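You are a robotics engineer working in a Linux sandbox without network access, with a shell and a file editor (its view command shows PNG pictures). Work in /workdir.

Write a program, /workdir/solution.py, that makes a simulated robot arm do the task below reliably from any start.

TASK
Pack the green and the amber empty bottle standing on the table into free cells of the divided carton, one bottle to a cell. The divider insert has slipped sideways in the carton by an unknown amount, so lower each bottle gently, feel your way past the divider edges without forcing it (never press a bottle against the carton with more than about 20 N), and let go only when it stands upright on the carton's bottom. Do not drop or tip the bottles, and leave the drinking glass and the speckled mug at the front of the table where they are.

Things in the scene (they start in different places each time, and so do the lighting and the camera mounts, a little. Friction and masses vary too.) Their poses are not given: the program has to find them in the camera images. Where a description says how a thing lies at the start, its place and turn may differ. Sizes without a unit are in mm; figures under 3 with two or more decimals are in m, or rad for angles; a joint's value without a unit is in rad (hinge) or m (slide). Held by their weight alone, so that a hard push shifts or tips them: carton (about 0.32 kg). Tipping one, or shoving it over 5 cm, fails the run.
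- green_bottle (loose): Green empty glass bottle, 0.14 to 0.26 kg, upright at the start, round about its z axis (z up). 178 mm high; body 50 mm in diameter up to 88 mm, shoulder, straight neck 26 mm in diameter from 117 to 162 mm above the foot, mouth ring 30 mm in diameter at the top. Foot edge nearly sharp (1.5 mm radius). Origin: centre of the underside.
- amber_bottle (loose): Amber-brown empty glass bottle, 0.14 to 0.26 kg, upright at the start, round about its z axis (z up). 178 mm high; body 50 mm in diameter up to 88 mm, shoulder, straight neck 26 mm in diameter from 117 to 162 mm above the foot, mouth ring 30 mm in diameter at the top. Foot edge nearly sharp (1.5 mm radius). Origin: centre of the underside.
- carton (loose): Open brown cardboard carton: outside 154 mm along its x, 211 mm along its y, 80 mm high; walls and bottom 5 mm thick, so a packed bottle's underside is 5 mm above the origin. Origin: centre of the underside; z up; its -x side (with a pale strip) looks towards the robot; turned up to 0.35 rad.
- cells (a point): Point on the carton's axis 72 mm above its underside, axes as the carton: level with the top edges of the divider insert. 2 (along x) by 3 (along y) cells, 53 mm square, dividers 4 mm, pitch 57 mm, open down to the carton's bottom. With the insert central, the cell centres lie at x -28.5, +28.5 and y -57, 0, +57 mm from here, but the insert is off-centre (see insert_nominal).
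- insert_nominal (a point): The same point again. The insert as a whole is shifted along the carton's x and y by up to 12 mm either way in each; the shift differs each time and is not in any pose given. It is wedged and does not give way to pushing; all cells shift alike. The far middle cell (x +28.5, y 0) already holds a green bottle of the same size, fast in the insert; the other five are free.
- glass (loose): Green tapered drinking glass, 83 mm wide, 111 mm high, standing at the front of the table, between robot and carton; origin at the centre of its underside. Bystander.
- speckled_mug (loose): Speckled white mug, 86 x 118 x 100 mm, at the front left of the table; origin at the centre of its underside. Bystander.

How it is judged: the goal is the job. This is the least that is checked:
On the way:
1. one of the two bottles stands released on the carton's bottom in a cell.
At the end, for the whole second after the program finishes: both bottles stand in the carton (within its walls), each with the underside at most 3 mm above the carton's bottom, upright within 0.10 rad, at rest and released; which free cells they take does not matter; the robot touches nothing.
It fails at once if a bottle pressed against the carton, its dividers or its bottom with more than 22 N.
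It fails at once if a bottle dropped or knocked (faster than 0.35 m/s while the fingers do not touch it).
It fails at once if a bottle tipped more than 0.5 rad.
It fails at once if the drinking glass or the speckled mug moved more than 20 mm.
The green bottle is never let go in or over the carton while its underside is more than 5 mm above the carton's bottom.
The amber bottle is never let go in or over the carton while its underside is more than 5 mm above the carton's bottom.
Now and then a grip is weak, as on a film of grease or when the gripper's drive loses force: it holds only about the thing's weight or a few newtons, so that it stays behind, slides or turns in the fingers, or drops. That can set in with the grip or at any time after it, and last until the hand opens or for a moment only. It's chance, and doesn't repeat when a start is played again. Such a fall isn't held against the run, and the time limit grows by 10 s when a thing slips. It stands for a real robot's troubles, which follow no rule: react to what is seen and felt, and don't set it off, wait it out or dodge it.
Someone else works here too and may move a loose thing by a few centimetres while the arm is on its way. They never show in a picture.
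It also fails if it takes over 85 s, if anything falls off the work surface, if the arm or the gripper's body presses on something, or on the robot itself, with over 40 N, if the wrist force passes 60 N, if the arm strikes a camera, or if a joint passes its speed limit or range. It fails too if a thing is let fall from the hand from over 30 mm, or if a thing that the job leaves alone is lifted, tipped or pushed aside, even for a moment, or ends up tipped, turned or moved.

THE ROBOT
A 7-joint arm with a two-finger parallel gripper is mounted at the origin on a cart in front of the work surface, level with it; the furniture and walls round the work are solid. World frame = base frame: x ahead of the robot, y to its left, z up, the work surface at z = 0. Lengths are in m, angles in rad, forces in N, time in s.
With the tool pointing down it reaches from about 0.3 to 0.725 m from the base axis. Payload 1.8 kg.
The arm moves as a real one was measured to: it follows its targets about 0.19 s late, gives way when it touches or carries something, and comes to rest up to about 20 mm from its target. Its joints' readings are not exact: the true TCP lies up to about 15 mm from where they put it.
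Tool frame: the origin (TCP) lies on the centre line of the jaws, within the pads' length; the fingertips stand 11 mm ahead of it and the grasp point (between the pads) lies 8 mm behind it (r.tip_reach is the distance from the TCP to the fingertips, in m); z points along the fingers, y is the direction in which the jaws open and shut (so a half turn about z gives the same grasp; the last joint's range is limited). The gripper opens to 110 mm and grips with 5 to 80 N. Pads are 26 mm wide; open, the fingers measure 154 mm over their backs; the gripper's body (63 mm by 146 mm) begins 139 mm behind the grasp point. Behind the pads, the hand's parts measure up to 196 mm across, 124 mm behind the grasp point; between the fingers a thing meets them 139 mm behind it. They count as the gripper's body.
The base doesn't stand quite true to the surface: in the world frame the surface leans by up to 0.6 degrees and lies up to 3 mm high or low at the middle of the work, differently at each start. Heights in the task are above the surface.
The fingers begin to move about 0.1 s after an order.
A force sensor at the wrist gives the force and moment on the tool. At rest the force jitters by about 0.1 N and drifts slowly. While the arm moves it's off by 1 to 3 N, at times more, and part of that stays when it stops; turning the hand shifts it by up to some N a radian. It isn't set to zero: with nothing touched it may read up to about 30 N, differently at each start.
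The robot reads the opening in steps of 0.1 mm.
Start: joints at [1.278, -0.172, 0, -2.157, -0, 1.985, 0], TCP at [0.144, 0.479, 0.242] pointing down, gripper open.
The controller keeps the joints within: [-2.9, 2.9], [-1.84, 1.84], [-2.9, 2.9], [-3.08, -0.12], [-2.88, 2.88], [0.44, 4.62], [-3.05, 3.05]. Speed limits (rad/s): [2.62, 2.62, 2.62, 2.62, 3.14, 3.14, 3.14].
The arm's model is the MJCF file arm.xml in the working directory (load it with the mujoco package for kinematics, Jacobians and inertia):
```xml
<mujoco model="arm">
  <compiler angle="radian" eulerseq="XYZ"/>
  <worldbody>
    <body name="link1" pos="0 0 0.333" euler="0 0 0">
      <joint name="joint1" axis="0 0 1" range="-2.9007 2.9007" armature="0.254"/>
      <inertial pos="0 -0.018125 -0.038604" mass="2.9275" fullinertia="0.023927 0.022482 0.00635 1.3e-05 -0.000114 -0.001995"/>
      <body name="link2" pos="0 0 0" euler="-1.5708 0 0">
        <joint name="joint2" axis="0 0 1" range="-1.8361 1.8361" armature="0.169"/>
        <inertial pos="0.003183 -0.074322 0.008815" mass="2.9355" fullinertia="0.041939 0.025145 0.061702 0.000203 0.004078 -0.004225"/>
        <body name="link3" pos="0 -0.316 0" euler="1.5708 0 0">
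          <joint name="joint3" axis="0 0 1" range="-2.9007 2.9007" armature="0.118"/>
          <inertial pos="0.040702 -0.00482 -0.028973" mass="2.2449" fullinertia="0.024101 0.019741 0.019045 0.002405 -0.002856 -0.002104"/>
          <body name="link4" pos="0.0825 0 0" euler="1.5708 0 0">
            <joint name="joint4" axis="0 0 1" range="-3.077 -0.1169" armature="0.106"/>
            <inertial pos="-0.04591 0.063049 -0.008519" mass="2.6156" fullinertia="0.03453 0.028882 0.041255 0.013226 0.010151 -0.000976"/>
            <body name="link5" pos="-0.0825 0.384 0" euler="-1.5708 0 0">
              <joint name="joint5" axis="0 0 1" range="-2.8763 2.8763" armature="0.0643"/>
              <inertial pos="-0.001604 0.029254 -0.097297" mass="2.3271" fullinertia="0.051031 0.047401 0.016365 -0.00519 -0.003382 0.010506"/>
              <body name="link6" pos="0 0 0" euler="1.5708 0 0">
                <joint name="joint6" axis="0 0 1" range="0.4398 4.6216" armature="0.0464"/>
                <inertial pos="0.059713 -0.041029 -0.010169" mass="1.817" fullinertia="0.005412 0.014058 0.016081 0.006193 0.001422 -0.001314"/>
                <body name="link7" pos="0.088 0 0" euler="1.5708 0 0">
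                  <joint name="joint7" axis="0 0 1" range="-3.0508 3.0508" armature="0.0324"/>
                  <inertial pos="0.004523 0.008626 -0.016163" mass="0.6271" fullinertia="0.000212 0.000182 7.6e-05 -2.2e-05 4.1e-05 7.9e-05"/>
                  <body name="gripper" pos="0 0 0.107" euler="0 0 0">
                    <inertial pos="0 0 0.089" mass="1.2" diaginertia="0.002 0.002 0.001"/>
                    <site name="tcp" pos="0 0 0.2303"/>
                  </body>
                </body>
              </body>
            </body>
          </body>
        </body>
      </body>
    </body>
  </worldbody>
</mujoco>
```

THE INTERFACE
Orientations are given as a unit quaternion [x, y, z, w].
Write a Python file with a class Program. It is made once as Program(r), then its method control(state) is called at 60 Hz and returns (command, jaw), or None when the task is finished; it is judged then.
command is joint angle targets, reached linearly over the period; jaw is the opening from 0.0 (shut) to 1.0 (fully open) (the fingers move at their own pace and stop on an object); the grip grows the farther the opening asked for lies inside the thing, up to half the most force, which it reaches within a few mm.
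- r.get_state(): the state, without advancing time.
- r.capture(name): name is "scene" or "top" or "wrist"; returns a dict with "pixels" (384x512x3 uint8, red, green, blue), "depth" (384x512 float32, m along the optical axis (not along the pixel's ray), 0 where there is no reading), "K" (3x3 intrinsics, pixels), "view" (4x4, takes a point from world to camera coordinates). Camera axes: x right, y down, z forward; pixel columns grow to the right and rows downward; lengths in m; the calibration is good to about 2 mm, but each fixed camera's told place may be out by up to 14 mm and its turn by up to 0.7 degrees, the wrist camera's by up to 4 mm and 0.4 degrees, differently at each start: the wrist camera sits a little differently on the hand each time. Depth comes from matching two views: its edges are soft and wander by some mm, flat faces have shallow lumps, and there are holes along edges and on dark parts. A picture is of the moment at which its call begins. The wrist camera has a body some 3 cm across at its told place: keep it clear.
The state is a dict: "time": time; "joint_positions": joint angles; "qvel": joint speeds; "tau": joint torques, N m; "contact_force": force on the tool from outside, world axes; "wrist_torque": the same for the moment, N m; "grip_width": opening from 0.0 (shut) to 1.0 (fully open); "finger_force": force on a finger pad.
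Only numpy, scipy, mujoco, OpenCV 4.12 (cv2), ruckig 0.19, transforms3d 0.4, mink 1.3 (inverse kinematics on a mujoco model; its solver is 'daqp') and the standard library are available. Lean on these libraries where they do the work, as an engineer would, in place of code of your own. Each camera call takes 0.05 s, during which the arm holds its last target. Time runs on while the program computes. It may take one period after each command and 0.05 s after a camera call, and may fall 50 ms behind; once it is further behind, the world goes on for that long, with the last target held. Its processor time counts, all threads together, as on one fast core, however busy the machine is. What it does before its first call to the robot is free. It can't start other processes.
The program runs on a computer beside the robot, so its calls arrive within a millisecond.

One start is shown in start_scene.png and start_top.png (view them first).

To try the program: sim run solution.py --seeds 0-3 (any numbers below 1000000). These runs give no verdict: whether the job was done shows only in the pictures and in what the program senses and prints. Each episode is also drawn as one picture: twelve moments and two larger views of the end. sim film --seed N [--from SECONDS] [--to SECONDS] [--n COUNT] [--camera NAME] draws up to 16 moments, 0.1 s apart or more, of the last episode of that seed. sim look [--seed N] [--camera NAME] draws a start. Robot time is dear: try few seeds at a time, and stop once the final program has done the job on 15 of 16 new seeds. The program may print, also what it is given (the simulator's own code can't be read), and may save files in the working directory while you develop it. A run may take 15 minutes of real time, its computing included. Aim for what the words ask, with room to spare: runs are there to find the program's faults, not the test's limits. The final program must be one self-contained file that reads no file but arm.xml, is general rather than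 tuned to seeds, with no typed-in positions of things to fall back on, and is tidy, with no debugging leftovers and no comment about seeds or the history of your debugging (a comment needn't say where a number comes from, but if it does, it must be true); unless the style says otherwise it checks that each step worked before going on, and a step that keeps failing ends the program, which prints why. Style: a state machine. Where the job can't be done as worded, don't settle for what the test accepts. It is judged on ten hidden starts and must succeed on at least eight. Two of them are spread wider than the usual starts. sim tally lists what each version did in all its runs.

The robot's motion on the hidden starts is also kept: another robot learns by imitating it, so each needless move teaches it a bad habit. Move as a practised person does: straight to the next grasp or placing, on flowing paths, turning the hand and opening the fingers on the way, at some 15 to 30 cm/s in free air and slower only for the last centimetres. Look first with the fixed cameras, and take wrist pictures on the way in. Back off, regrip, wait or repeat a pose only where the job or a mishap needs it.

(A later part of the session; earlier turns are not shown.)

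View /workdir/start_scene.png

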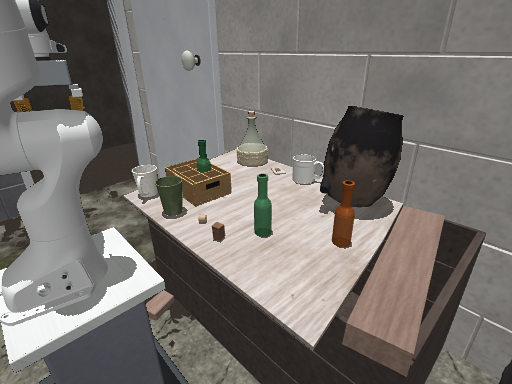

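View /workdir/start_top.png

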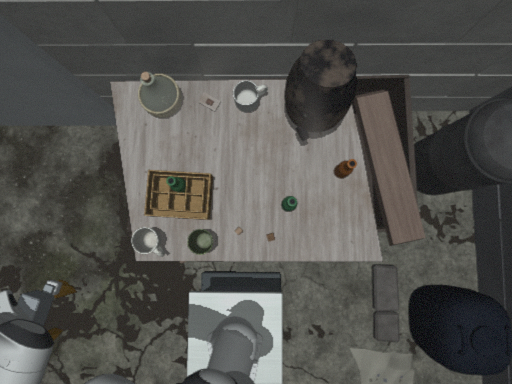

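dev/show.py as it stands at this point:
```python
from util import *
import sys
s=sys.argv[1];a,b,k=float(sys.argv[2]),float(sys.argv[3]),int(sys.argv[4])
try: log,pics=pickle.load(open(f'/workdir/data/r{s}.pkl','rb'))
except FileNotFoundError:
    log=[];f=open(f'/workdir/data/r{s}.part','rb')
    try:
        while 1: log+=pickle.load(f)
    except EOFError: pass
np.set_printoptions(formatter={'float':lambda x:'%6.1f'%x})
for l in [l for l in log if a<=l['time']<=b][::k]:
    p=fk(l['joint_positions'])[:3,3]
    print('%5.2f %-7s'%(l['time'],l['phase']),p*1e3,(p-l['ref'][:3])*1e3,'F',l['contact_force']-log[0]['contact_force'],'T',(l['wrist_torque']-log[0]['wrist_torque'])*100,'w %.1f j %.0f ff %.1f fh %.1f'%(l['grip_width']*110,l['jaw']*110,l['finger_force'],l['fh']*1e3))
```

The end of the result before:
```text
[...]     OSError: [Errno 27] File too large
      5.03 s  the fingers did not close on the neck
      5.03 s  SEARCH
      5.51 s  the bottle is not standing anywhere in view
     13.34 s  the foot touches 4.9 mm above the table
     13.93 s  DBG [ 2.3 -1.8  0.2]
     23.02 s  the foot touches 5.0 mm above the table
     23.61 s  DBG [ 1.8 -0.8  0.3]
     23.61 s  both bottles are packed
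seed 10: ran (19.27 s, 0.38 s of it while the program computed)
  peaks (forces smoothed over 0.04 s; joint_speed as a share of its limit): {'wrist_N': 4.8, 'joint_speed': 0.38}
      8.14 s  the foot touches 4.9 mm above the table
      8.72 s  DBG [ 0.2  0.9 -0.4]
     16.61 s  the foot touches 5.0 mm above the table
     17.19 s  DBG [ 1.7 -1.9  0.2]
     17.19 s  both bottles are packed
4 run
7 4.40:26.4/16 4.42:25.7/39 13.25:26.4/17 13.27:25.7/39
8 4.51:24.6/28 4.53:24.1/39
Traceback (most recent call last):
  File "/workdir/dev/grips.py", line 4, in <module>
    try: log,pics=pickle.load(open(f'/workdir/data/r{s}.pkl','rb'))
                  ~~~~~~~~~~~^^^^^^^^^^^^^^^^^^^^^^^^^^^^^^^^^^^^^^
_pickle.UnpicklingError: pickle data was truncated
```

```bash
cd /workdir/dev; wc -l ../solution.py; rm ../data/r9.pkl; ls -la ../data/r8.pkl; python3 ov.py 8 2.5 11 4; python3 show.py 8 3.2 5.2 3;python3 show.py 8 7 8.2 3; python3 show.py 9 3.2 7.5 4; cd ..; sim film --seed 9 --from 3.6 --to 7 --n 16 --camera wrist
```

View /workdir/pics/a.png

```text
1005 ../solution.py
-rw-r--r-- 1 agent agent 37987019 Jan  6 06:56 ../data/r8.pkl
2.56 REACH bottle [ 471.65 -175.93    8.29]
2.77 REACH bottle [ 474.86 -192.53    7.44]
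3.01 REACH bottle [ 473.29 -193.      6.71]
3.24 REACH bottle [ 470.96 -193.84    5.11]
3.48 REACH bottle [ 470.45 -192.43    4.43]
3.71 REACH bottle [ 470.45 -192.43    4.43]
4.83 LIFT mouth [ 13.5    0.36 -45.55] foot [-48.32   2.66 121.36] ins [559.1   59.56   5.52] yaw 0.180 up [3.17 1.03] sc 0
5.06 LIFT mouth [ 13.49   0.36 -45.58] foot [-48.1    2.8  121.41] ins [559.1   59.56   5.52] yaw 0.180 up [3.17 1.03] sc 0
5.29 CARRY mouth [ 13.51   0.39 -45.53] foot [-48.02   2.88 121.48] ins [559.1   59.56   5.52] yaw 0.180 up [3.17 1.03] sc 0
5.53 CARRY mouth [ 13.6    0.38 -45.76] foot [-47.96   2.88 121.24] ins [561.71  47.79  -0.11] yaw 0.200 up [ 0.56 24.84] sc 102
5.76 CARRY mouth [ 13.62   0.35 -45.58] foot [-47.78   2.79 121.47] ins [561.71  47.79  -0.11] yaw 0.200 up [ 0.56 24.84] sc 102
5.99 CARRY mouth [ 12.99   0.36 -45.83] foot [-47.1    3.47 121.69] ins [565.35  52.62   3.86] yaw 0.203 up [-4.   20.89] sc 84
6.22 CARRY mouth [ 14.89   0.25 -45.81] foot [-49.8    4.61 119.96] ins [566.9   55.02   5.71] yaw 0.205 up [-6.97 18.76] sc 68
6.46 CARRY mouth [ 14.7    0.23 -45.3 ] foot [-44.97   5.25 122.32] ins [568.15  55.74   6.33] yaw 0.201 up [-7.8  17.73] sc 46
6.69 CARRY mouth [ 14.82   0.29 -45.65] foot [-44.29   5.4  122.17] ins [567.5   57.5    6.53] yaw 0.204 up [-8.54 16.47] sc 51
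6.92 CARRY mouth [ 14.88   0.27 -45.8 ] foot [-44.21   6.45 121.99] ins [567.5   57.2    6.25] yaw 0.207 up [-8.   16.77] sc 55
7.76 FEEL mouth [ 14.95   0.31 -45.82] foot [-44.16   6.34 121.97] ins [567.37  58.08   5.98] yaw 0.207 up [-7.88 16.55] sc 61
8.79 CARRY mouth [ 14.75   0.26 -45.57] foot [-44.37   6.45 122.21] ins [567.41  57.92   6.04] yaw 0.207 up [-7.95 16.43] sc 62
10.56 FEEL mouth [ 14.7    0.24 -45.82] foot [-44.8    6.31 121.83] ins [566.68  59.22   5.62] yaw 0.207 up [-7.29 15.9 ] sc 58
 3.21 REACH   [ 462.7 -154.7  247.0] [   0.7   -1.7    0.3] F [   1.2   -0.9    1.1] T [   1.3   -8.4   -1.2] w 70.0 j 70 ff 0.0 fh 0.0
 3.31 REACH   [ 469.0 -177.9  241.2] [   0.7   -2.9   -0.2] F [   0.1   -2.0    1.6] T [  -6.3    0.6    0.2] w 70.0 j 70 ff 0.0 fh 0.0
 3.36 REACH   [ 470.9 -183.7  235.8] [   0.5   -2.4   -0.4] F [   0.9   -1.5   -0.3] T [  -1.9   -5.0   -1.0] w 70.0 j 70 ff 0.0 fh 0.0
 3.41 REACH   [ 472.1 -186.3  229.3] [   0.3   -1.1   -0.4] F [   0.7   -1.1    1.5] T [   7.2   -5.1   -0.2] w 70.0 j 70 ff 0.0 fh 0.0
 3.46 REACH   [ 472.7 -186.8  221.4] [   0.5    0.5   -0.4] F [   0.1    0.2    0.8] T [  19.3   -5.5   -0.4] w 70.0 j 70 ff 0.0 fh 0.0
 3.56 REACH   [ 471.3 -186.6  203.9] [   0.1    2.4   -0.9] F [  -0.2    1.2   -0.0] T [  30.3    1.8    0.4] w 70.0 j 70 ff 0.0 fh 0.0
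 3.61 REACH   [ 470.2 -186.6  195.4] [  -0.7    2.6   -1.2] F [  -1.2    1.1   -0.1] T [  33.0   16.3    0.6] w 70.0 j 70 ff 0.0 fh 0.0
 3.66 REACH   [ 469.7 -186.9  187.7] [  -1.3    2.5   -0.8] F [   0.1    0.5    0.4] T [  29.2    7.2    0.1] w 70.0 j 70 ff 0.0 fh 0.0
 3.71 REACH   [ 469.6 -187.3  180.1] [  -1.3    1.8   -0.2] F [   0.0   -0.1    0.7] T [  26.9    7.4    1.9] w 70.0 j 70 ff 0.0 fh 0.0
 3.81 REACH   [ 469.9 -188.5  164.5] [  -0.7    0.1    0.6] F [   0.3    0.3   -0.3] T [  28.3    1.4    0.4] w 70.0 j 70 ff 0.0 fh 0.0
 3.86 REACH   [ 470.1 -189.2  156.7] [  -0.5   -0.5    0.6] F [   0.9   -0.1   -0.5] T [  27.8    2.9   -0.0] w 70.0 j 70 ff 0.0 fh 0.0
 3.91 GRASP   [ 470.3 -190.0  149.4] [  -0.4   -1.1    0.3] F [   0.7    0.0   -0.9] T [  24.9    3.3   -0.2] w 70.0 j 42 ff 0.0 fh 0.0
 3.96 GRASP   [ 470.5 -190.3  143.3] [  -0.2   -1.2   -0.1] F [   0.2    0.6   -1.3] T [  26.9    2.4   -1.4] w 70.0 j 42 ff 0.0 fh 0.0
 4.01 GRASP   [ 470.5 -190.1  138.9] [  -0.2   -1.0   -0.5] F [  -0.3    0.7   -1.4] T [  31.0    2.0    0.8] w 65.2 j 42 ff 0.0 fh 0.0
 4.06 GRASP   [ 470.4 -189.8  136.7] [  -0.3   -0.6   -0.7] F [  -0.2    0.5   -1.2] T [  18.0    2.3    1.0] w 51.8 j 42 ff 0.0 fh 0.0
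 4.11 GRASP   [ 470.3 -189.5  136.1] [  -0.4   -0.3   -0.4] F [  -0.9    1.2   -0.6] T [  46.4   10.1   -0.3] w 45.4 j 39 ff 0.0 fh 0.0
 4.16 GRASP   [ 470.3 -189.4  136.4] [  -0.4   -0.2   -0.0] F [  -0.0    0.7   -0.1] T [  33.9   -2.5   -0.9] w 43.2 j 36 ff 0.2 fh 0.0
 4.21 GRASP   [ 470.5 -189.3  136.8] [  -0.3   -0.2    0.4] F [  -0.5    0.7   -0.0] T [  31.0    5.2    0.5] w 41.6 j 33 ff 0.1 fh 0.0
 4.26 GRASP   [ 470.5 -189.3  137.0] [  -0.2   -0.2    0.6] F [  -0.5    0.9    0.1] T [  36.7    6.5    0.5] w 39.2 j 30 ff 0.1 fh 0.0
 4.31 GRASP   [ 470.4 -189.3  136.9] [  -0.3   -0.1    0.5] F [  -0.3    1.0    0.4] T [  39.3    7.7    1.2] w 36.3 j 27 ff 0.2 fh 0.0
 4.36 GRASP   [ 470.3 -189.3  136.8] [  -0.5   -0.1    0.4] F [  -0.4    0.9    0.2] T [  39.3    7.3    0.8] w 33.3 j 24 ff 0.2 fh 0.0
 4.41 GRASP   [ 470.1 -189.3  136.7] [  -0.6   -0.1    0.3] F [  -0.3    0.8    0.2] T [  34.7    5.2   -0.0] w 30.4 j 21 ff 0.1 fh 0.0
 4.46 GRASP   [ 470.1 -189.2  136.6] [  -0.6    0.0    0.3] F [  -0.3    0.8    0.0] T [  34.9    7.0   -0.5] w 27.4 j 18 ff 0.1 fh 0.0
 4.51 LIFT    [ 470.0 -189.2  136.5] [  -0.7   -0.0    0.1] F [  -0.1    0.5   -1.1] T [  29.2    2.6    0.9] w 24.6 j 0 ff 27.5 fh -1.6
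 4.56 LIFT    [ 470.0 -189.2  136.4] [  -0.7   -0.0    0.0] F [  -0.4    0.9    0.4] T [  33.4   12.3   -0.4] w 24.1 j 0 ff 39.2 fh -1.7
 4.61 LIFT    [ 470.3 -189.2  136.5] [  -0.4   -0.0    0.1] F [  -0.5    0.6   -0.5] T [  31.0   11.6   -1.5] w 24.1 j 0 ff 39.2 fh -1.7
 4.66 LIFT    [ 470.5 -189.3  136.6] [  -0.2   -0.2    0.0] F [  -0.3    0.6   -2.0] T [  30.5    6.1   -0.6] w 24.1 j 0 ff 39.2 fh -1.6
 4.71 LIFT    [ 470.7 -189.4  137.2] [   0.0   -0.3   -0.3] F [  -0.2    0.7   -2.6] T [  29.8    4.2   -0.4] w 24.1 j 0 ff 39.2 fh -1.0
 4.76 LIFT    [ 470.9 -189.6  139.1] [   0.2   -0.5   -0.7] F [  -0.1    0.7   -3.5] T [  28.2    5.6    1.0] w 24.1 j 0 ff 39.2 fh 0.9
 4.81 LIFT    [ 470.9 -189.7  142.8] [   0.2   -0.6   -1.0] F [   0.0    0.7   -3.9] T [  28.4    5.8   -0.1] w 24.1 j 0 ff 39.2 fh 4.7
 4.91 LIFT    [ 470.5 -189.4  157.7] [  -0.3   -0.8   -1.0] F [  -0.0    0.6   -3.3] T [  28.5   11.0    0.9] w 24.1 j 0 ff 39.2 fh 30.6
 4.96 LIFT    [ 470.6 -189.2  168.6] [  -0.2   -0.8   -0.7] F [  -0.7    0.9   -3.5] T [  24.1   -1.8    2.0] w 24.1 j 0 ff 39.2 fh 41.5
 5.01 LIFT    [ 470.6 -188.8  181.3] [  -0.2   -0.7   -0.3] F [  -0.8    0.0   -3.2] T [  28.2    9.8    0.5] w 24.1 j 0 ff 39.2 fh 54.2
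 5.06 CARRY   [ 470.7 -188.2  195.2] [  -0.2   -0.5    0.4] F [  -0.8    0.6   -2.2] T [  28.6    7.6   -0.5] w 24.1 j 0 ff 39.2 fh 82.5
 5.16 CARRY   [ 470.8 -187.1  224.1] [  -0.1   -0.2    1.9] F [   0.4    0.2   -1.3] T [  30.6   11.4    0.7] w 24.1 j 0 ff 39.2 fh 97.0
 7.01 INSERT  [ 500.3  107.1  223.9] [   1.1    0.1    1.7] F [  -0.2    0.9   -1.4] T [   5.7   99.2    1.7] w 23.7 j 0 ff 39.5 fh 89.1
 7.06 INSERT  [ 499.7  107.2  223.2] [   0.6    0.1    0.9] F [  -0.2    0.9   -2.0] T [   7.0  101.2    3.3] w 23.7 j 0 ff 39.5 fh 88.4
 7.11 INSERT  [ 499.1  107.0  222.3] [  -0.0   -0.1    0.2] F [  -0.1    0.7   -1.4] T [  -0.7  100.6   -0.5] w 23.7 j 0 ff 39.5 fh 87.5
 7.16 INSERT  [ 498.4  107.0  221.0] [  -0.7   -0.0   -0.3] F [  -0.3    0.9   -1.1] T [   3.9  100.3    2.4] w 23.7 j 0 ff 39.5 fh 86.3
 7.21 INSERT  [ 498.0  106.8  219.2] [  -1.1   -0.1   -0.7] F [  -0.7    0.5   -1.7] T [  -1.1  101.8    1.4] w 23.7 j 0 ff 39.5 fh 84.4
 7.26 INSERT  [ 498.0  106.6  217.4] [  -1.1   -0.3   -0.9] F [  -0.3   -0.1   -2.5] T [  -7.4  103.1   -2.5] w 23.7 j 0 ff 39.5 fh 82.6
 7.31 INSERT  [ 498.1  106.5  215.8] [  -1.0   -0.3   -1.0] F [  -0.1    1.1   -2.1] T [   3.6  103.3    3.0] w 23.7 j 0 ff 39.5 fh 81.0
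 7.36 INSERT  [ 498.4  106.5  214.5] [  -0.8   -0.3   -0.8] F [  -0.3    0.5   -2.0] T [  -1.9  101.6   -0.3] w 23.7 j 0 ff 39.5 fh 79.7
 7.41 INSERT  [ 498.7  106.5  213.4] [  -0.5   -0.3   -0.4] F [  -0.7    0.2   -1.9] T [  -2.8   99.3    0.3] w 23.7 j 0 ff 39.5 fh 78.6
 7.46 INSERT  [ 498.9  106.6  212.2] [  -0.3   -0.2   -0.1] F [  -0.4    0.6   -1.4] T [   0.7   99.7    0.1] w 23.7 j 0 ff 39.5 fh 77.4
 7.51 INSERT  [ 499.1  106.6  211.0] [  -0.1   -0.1    0.2] F [  -0.0    0.6   -1.2] T [   0.2   99.1    0.4] w 23.7 j 0 ff 39.5 fh 76.2
 7.56 INSERT  [ 499.2  106.6  209.6] [   0.0   -0.1    0.3] F [  -0.2    0.6   -1.4] T [  -2.6   99.9   -0.1] w 23.7 j 0 ff 39.5 fh 74.8
 7.61 INSERT  [ 499.2  106.7  208.2] [   0.0   -0.0    0.4] F [  -0.2    0.9   -1.5] T [   0.0   99.7    0.8] w 23.7 j 0 ff 39.5 fh 73.4
 7.66 INSERT  [ 499.2  106.7  206.7] [   0.0    0.0    0.4] F [  -0.4    1.0   -1.8] T [  -0.7   99.3    1.2] w 23.7 j 0 ff 39.5 fh 71.9
 7.71 INSERT  [ 499.2  106.6  205.1] [   0.0   -0.0    0.3] F [  -1.3    1.0    0.3] T [  22.4   96.5    6.7] w 23.7 j 0 ff 39.5 fh 70.3
 7.76 FEEL    [ 500.1  106.8  204.8] [   0.8    0.2    3.6] F [  -0.9    0.9    1.8] T [   9.7   89.2    3.8] w 23.7 j 0 ff 39.5 fh 70.2
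 7.86 FEEL    [ 500.8  106.9  203.8] [   1.6    0.3    3.2] F [   0.2    0.7   -1.0] T [   2.8   74.1   -2.1] w 23.7 j 0 ff 39.6 fh 69.3
 7.91 FEEL    [ 500.6  106.7  202.5] [   1.3    0.2    2.0] F [  -0.4    0.3   -3.0] T [  -0.3   99.1   -0.2] w 23.7 j 0 ff 39.7 fh 67.9
 7.96 FEEL    [ 500.2  106.7  201.6] [   1.0    0.1    1.2] F [   0.6    0.9   -1.4] T [  10.7   51.1   -0.6] w 23.7 j 0 ff 39.7 fh 67.1
 8.01 FEEL    [ 500.1  106.7  201.2] [   0.8    0.1    0.7] F [   0.9    0.9   -1.2] T [  10.2   49.1   -1.0] w 23.7 j 0 ff 39.7 fh 66.6
 8.06 FEEL    [ 500.1  106.7  201.1] [   0.8    0.1    0.7] F [   0.8    0.7   -1.3] T [   9.2   50.6   -1.6] w 23.7 j 0 ff 39.7 fh 66.5
 8.11 FEEL    [ 500.1  106.7  201.1] [   0.8    0.1    0.7] F [   0.7    0.8   -1.2] T [  11.6   49.7   -0.4] w 23.7 j 0 ff 39.7 fh 66.6
 8.16 FEEL    [ 500.1  106.6  201.1] [   0.8    0.1    0.7] F [   1.0    0.7   -1.2] T [  11.4   47.4   -0.8] w 23.7 j 0 ff 39.7 fh 66.6
 3.23 REACH   [ 506.5 -151.5  238.1] [   0.5    0.7   -0.1] F [  -0.5    0.3   -0.3] T [ -11.8    9.6   15.3] w 70.0 j 70 ff 0.0 fh 0.0
 3.29 REACH   [ 515.9 -167.8  238.2] [   0.6    0.5    0.1] F [  -0.4   -0.6    0.5] T [ -26.7    3.6   15.6] w 70.0 j 70 ff 0.0 fh 0.0
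 3.36 REACH   [ 524.9 -183.9  238.2] [   0.3    0.8    0.1] F [  -1.3   -0.6    1.4] T [ -14.2    1.5   16.2] w 70.0 j 70 ff 0.0 fh 0.0
 3.48 REACH   [ 540.9 -216.2  239.9] [   0.4    0.6    0.5] F [  -1.0    0.4   -1.5] T [  -4.0   -3.8   15.7] w 70.0 j 70 ff 0.0 fh 0.0
 3.54 REACH   [ 549.7 -237.2  241.6] [   0.7   -0.3    0.5] F [  -0.4   -1.8   -0.2] T [ -24.3   -6.6   17.3] w 70.0 j 70 ff 0.0 fh 0.0
 3.61 REACH   [ 556.9 -257.0  242.6] [   0.8   -1.2    0.6] F [   0.3   -2.0    1.2] T [ -43.4  -14.8   14.9] w 70.0 j 70 ff 0.0 fh 0.0
 3.73 REACH   [ 563.7 -280.3  237.1] [  -0.0   -1.6    0.2] F [  -0.5   -2.6    0.7] T [ -44.5   -5.9   15.1] w 70.0 j 70 ff 0.0 fh 0.0
 3.79 REACH   [ 565.6 -285.9  228.9] [  -0.9   -1.3    0.1] F [   0.4   -2.8    1.0] T [ -46.3   -7.6   16.4] w 70.0 j 70 ff 0.0 fh 0.0
 3.91 REACH   [ 565.6 -287.2  209.0] [  -1.0    0.7   -1.4] F [  -0.7   -0.8    0.3] T [ -15.9   -0.5   16.3] w 70.0 j 70 ff 0.0 fh 0.0
 3.98 REACH   [ 564.2 -286.8  197.8] [  -1.8    1.5   -1.9] F [  -1.1   -0.1   -0.7] T [ -15.8   12.3   15.4] w 70.0 j 70 ff 0.0 fh 0.0
 4.04 REACH   [ 563.6 -286.5  187.8] [  -2.2    1.8   -1.2] F [  -0.5   -0.1   -0.4] T [ -16.6    1.6   15.9] w 70.0 j 70 ff 0.0 fh 0.0
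 4.16 REACH   [ 563.9 -286.9  170.1] [  -1.5    0.8    0.3] F [   0.1   -0.2    0.9] T [ -15.1   -0.2   15.8] w 70.0 j 70 ff 0.0 fh 0.0
 4.22 REACH   [ 564.3 -287.7  159.7] [  -1.1    0.2    0.5] F [   0.4   -0.1    0.2] T [ -14.2   -4.3   15.2] w 70.0 j 70 ff 0.0 fh 0.0
 4.29 GRASP   [ 564.6 -288.4  149.7] [  -0.8   -0.3    0.2] F [  -0.4   -0.0   -0.5] T [ -19.7   -0.5   16.5] w 70.0 j 42 ff 0.0 fh 0.0
 4.36 GRASP   [ 564.8 -288.6  141.5] [  -0.6   -0.3   -0.6] F [  -0.4   -0.4   -1.5] T [ -20.4    2.9   16.5] w 70.0 j 42 ff 0.0 fh 0.0
 4.42 GRASP   [ 564.7 -288.6  136.7] [  -0.7   -0.2   -1.3] F [  -0.1    0.1   -1.5] T [ -17.2    0.5   16.7] w 55.9 j 42 ff 0.0 fh 0.0
 4.49 GRASP   [ 564.5 -288.5  135.2] [  -0.9   -0.1   -1.3] F [  -0.2   -0.3   -1.0] T [ -19.1   -0.7   15.8] w 45.4 j 39 ff 0.0 fh 0.0
 4.56 GRASP   [ 564.6 -288.6  135.6] [  -0.8   -0.1   -0.7] F [  -0.4   -0.2    0.2] T [ -17.5    4.3   15.5] w 42.9 j 35 ff 0.0 fh 0.0
 4.62 GRASP   [ 564.7 -288.7  135.8] [  -0.8   -0.3   -0.5] F [  -0.3   -0.3    0.2] T [ -18.4   -0.5   17.0] w 40.0 j 31 ff 0.0 fh 0.0
 4.69 GRASP   [ 564.8 -288.6  135.9] [  -0.7   -0.2   -0.4] F [  -0.3   -0.4    0.0] T [ -18.7    1.9   15.5] w 36.3 j 27 ff 0.0 fh 0.0
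 4.76 GRASP   [ 564.7 -288.7  135.9] [  -0.7   -0.2   -0.5] F [  -0.2   -0.9    0.0] T [ -29.3    0.3   16.8] w 32.4 j 23 ff 0.2 fh 0.0
 4.83 GRASP   [ 564.9 -288.7  135.9] [  -0.5   -0.3   -0.4] F [  -0.0   -0.8    0.1] T [ -30.9   -0.9   17.8] w 28.4 j 19 ff 0.2 fh 0.0
 4.89 GRASP   [ 565.1 -288.8  135.9] [  -0.4   -0.3   -0.4] F [  -0.1   -0.5    0.2] T [ -26.6   -4.3   16.6] w 24.4 j 15 ff 0.1 fh 0.0
 4.96 GRASP   [ 565.1 -288.8  136.0] [  -0.4   -0.3   -0.3] F [  -0.2   -0.5    0.1] T [ -24.0   -4.7   16.2] w 20.3 j 11 ff 0.4 fh 0.0
 5.03 SEARCH  [ 565.1 -288.7  136.0] [  -0.3   -0.3   -0.4] F [   0.1   -0.6    0.2] T [ -25.4   -6.1   16.2] w 16.3 j 50 ff 0.2 fh 0.0
 5.09 SEARCH  [ 565.2 -288.6  135.9] [  -0.3   -0.1   -0.4] F [   0.2   -0.5    0.1] T [ -24.8  -10.0   16.5] w 12.5 j 50 ff 0.2 fh 0.0
 5.16 SEARCH  [ 565.2 -288.4  136.0] [  -0.2   -0.0   -0.3] F [  -0.1   -0.2   -0.1] T [ -11.0   -5.7   16.0] w 15.2 j 50 ff 0.2 fh 0.0
 5.22 SEARCH  [ 565.2 -288.4  136.0] [  -0.2    0.0   -0.4] F [  -0.5   -0.0   -0.0] T [ -12.5    7.1   16.7] w 35.8 j 50 ff 0.0 fh 0.0
 5.29 SEARCH  [ 565.3 -288.4  136.0] [  -0.2    0.1   -0.3] F [  -0.1   -0.4    0.1] T [ -18.8   -2.7   16.7] w 46.5 j 50 ff 0.0 fh 0.0
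 5.36 SEARCH  [ 565.2 -288.4  135.9] [  -0.2    0.0   -0.4] F [  -0.2   -0.4   -0.1] T [ -17.3    1.3   16.7] w 49.1 j 50 ff 0.0 fh 0.0
 5.42 SEARCH  [ 565.2 -288.4  136.0] [  -0.2    0.0   -0.4] F [  -0.2   -0.3   -0.0] T [ -17.7    1.7   16.4] w 49.8 j 50 ff 0.0 fh 0.0
 5.64 SEARCH  [ 565.3 -288.4  136.0] [  -0.2    0.1   -0.4] F [  -0.3   -0.2   -0.0] T [ -17.1    1.1   16.4] w 50.0 j 50 ff 0.0 fh 0.0
 5.71 SEARCH  [ 565.3 -288.5  136.1] [  -0.1   -0.0   -1.3] F [  -0.3   -0.5   -0.7] T [ -17.1    2.4   16.4] w 50.0 j 50 ff 0.0 fh 0.0
 5.78 SEARCH  [ 565.5 -288.6  138.3] [   0.1   -0.2   -2.5] F [  -0.1   -0.5   -1.9] T [ -15.7    2.1   16.8] w 50.0 j 50 ff 0.0 fh 0.0
 5.84 SEARCH  [ 565.7 -288.8  144.9] [   0.3   -0.4   -2.8] F [  -0.1   -0.1   -2.6] T [ -18.0    1.2   17.6] w 50.0 j 50 ff 0.0 fh 0.0
 5.91 SEARCH  [ 566.0 -289.1  156.4] [   0.5   -0.7   -2.0] F [  -0.4   -0.2   -1.7] T [ -17.0    0.1   16.6] w 50.0 j 50 ff 0.0 fh 0.0
 5.97 SEARCH  [ 566.1 -289.4  171.7] [   0.6   -1.0   -0.5] F [   0.4   -0.2   -0.9] T [ -18.2   -0.6   16.4] w 50.0 j 50 ff 0.0 fh 0.0
 6.04 SEARCH  [ 566.0 -289.6  188.7] [   0.6   -1.2    1.2] F [   0.8   -0.4   -0.3] T [ -18.4    1.0   15.7] w 50.0 j 50 ff 0.0 fh 0.0
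 6.11 SEARCH  [ 565.7 -289.6  205.3] [   0.3   -1.1    2.3] F [  -0.1   -0.7    0.3] T [ -19.1    0.9   16.2] w 50.0 j 50 ff 0.0 fh 0.0
 6.17 SEARCH  [ 565.5 -289.3  220.1] [   0.0   -0.9    2.7] F [  -0.0   -0.5    0.8] T [ -18.8    0.9   16.1] w 50.0 j 50 ff 0.0 fh 0.0
 6.24 SEARCH  [ 565.2 -289.1  231.6] [  -0.2   -0.7    2.2] F [  -0.3    0.0    1.7] T [ -15.7    0.6   16.7] w 50.0 j 50 ff 0.0 fh 0.0
 6.31 SEARCH  [ 565.0 -289.0  238.8] [  -0.4   -0.6    1.1] F [  -0.3   -0.1    1.8] T [ -17.5    0.7   17.0] w 50.0 j 50 ff 0.0 fh 0.0
 6.38 SEARCH  [ 565.1 -289.1  242.0] [  -0.4   -0.6   -0.3] F [   0.2   -0.5    0.6] T [ -19.7   -5.2   17.1] w 50.0 j 50 ff 0.0 fh 0.0
 6.44 SEARCH  [ 565.0 -289.0  242.5] [  -0.4   -0.5   -1.6] F [  -0.5   -0.4   -0.2] T [ -17.8    0.2   15.7] w 50.0 j 50 ff 0.0 fh 0.0
 6.51 SEARCH  [ 564.9 -288.8  242.4] [  -0.5   -0.4   -1.9] F [  -0.2   -0.2   -0.3] T [ -16.6    3.0   15.2] w 50.0 j 50 ff 0.0 fh 0.0
 6.62 REACH   [ 565.3 -288.8  243.3] [  -0.1   -0.4   -1.1] F [  -0.4   -0.1   -0.4] T [ -17.4    0.4   17.4] w 50.0 j 50 ff 0.0 fh 0.0
 6.69 REACH   [ 565.6 -288.9  244.1] [   0.2   -0.5   -0.3] F [  -0.2   -0.3   -0.2] T [ -17.4   -0.3   17.0] w 50.0 j 70 ff 0.0 fh 0.0
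 6.76 REACH   [ 565.6 -288.9  244.6] [   0.5   -0.4    0.3] F [   0.5   -0.3   -0.2] T [ -18.1  -11.2   16.4] w 50.0 j 70 ff 0.0 fh 0.0
 6.88 REACH   [ 560.9 -289.3  244.8] [   0.6    0.5    0.4] F [   0.4   -0.0   -0.2] T [ -16.2   -5.8   18.0] w 64.5 j 70 ff 0.0 fh 0.0
 6.94 REACH   [ 555.9 -290.3  244.8] [   0.1    0.8    0.5] F [  -0.1   -0.7    0.2] T [ -17.8    1.0   17.2] w 68.6 j 70 ff 0.0 fh 0.0
 7.01 REACH   [ 550.7 -291.8  244.2] [  -0.2    0.6    0.6] F [  -0.8    0.0    0.8] T [ -16.7    5.0   16.5] w 69.6 j 70 ff 0.0 fh 0.0
 7.12 REACH   [ 544.9 -294.3  237.9] [  -1.0   -0.2    1.1] F [  -1.0   -1.0    0.5] T [ -24.1    9.4   15.9] w 70.0 j 70 ff 0.0 fh 0.0
 7.19 REACH   [ 544.7 -294.5  230.2] [  -0.8   -0.2    1.5] F [   0.3   -1.1    0.7] T [ -20.7    0.6   16.5] w 70.0 j 70 ff 0.0 fh 0.0
 7.31 REACH   [ 545.2 -294.5  211.1] [   0.0    0.3    0.4] F [  -0.5   -0.6    0.2] T [ -11.3    3.1   15.6] w 70.0 j 70 ff 0.0 fh 0.0
 7.38 REACH   [ 545.3 -294.4  199.4] [   0.1    0.6   -0.6] F [  -0.2   -1.0   -0.3] T [ -16.2    4.6   16.4] w 70.0 j 70 ff 0.0 fh 0.0
 7.44 REACH   [ 545.3 -294.3  188.5] [   0.1    0.9   -0.9] F [  -0.6   -0.8   -0.1] T [ -22.3    2.9   14.9] w 70.0 j 70 ff 0.0 fh 0.0
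picture: /workdir/pics/part_0_9.png
```

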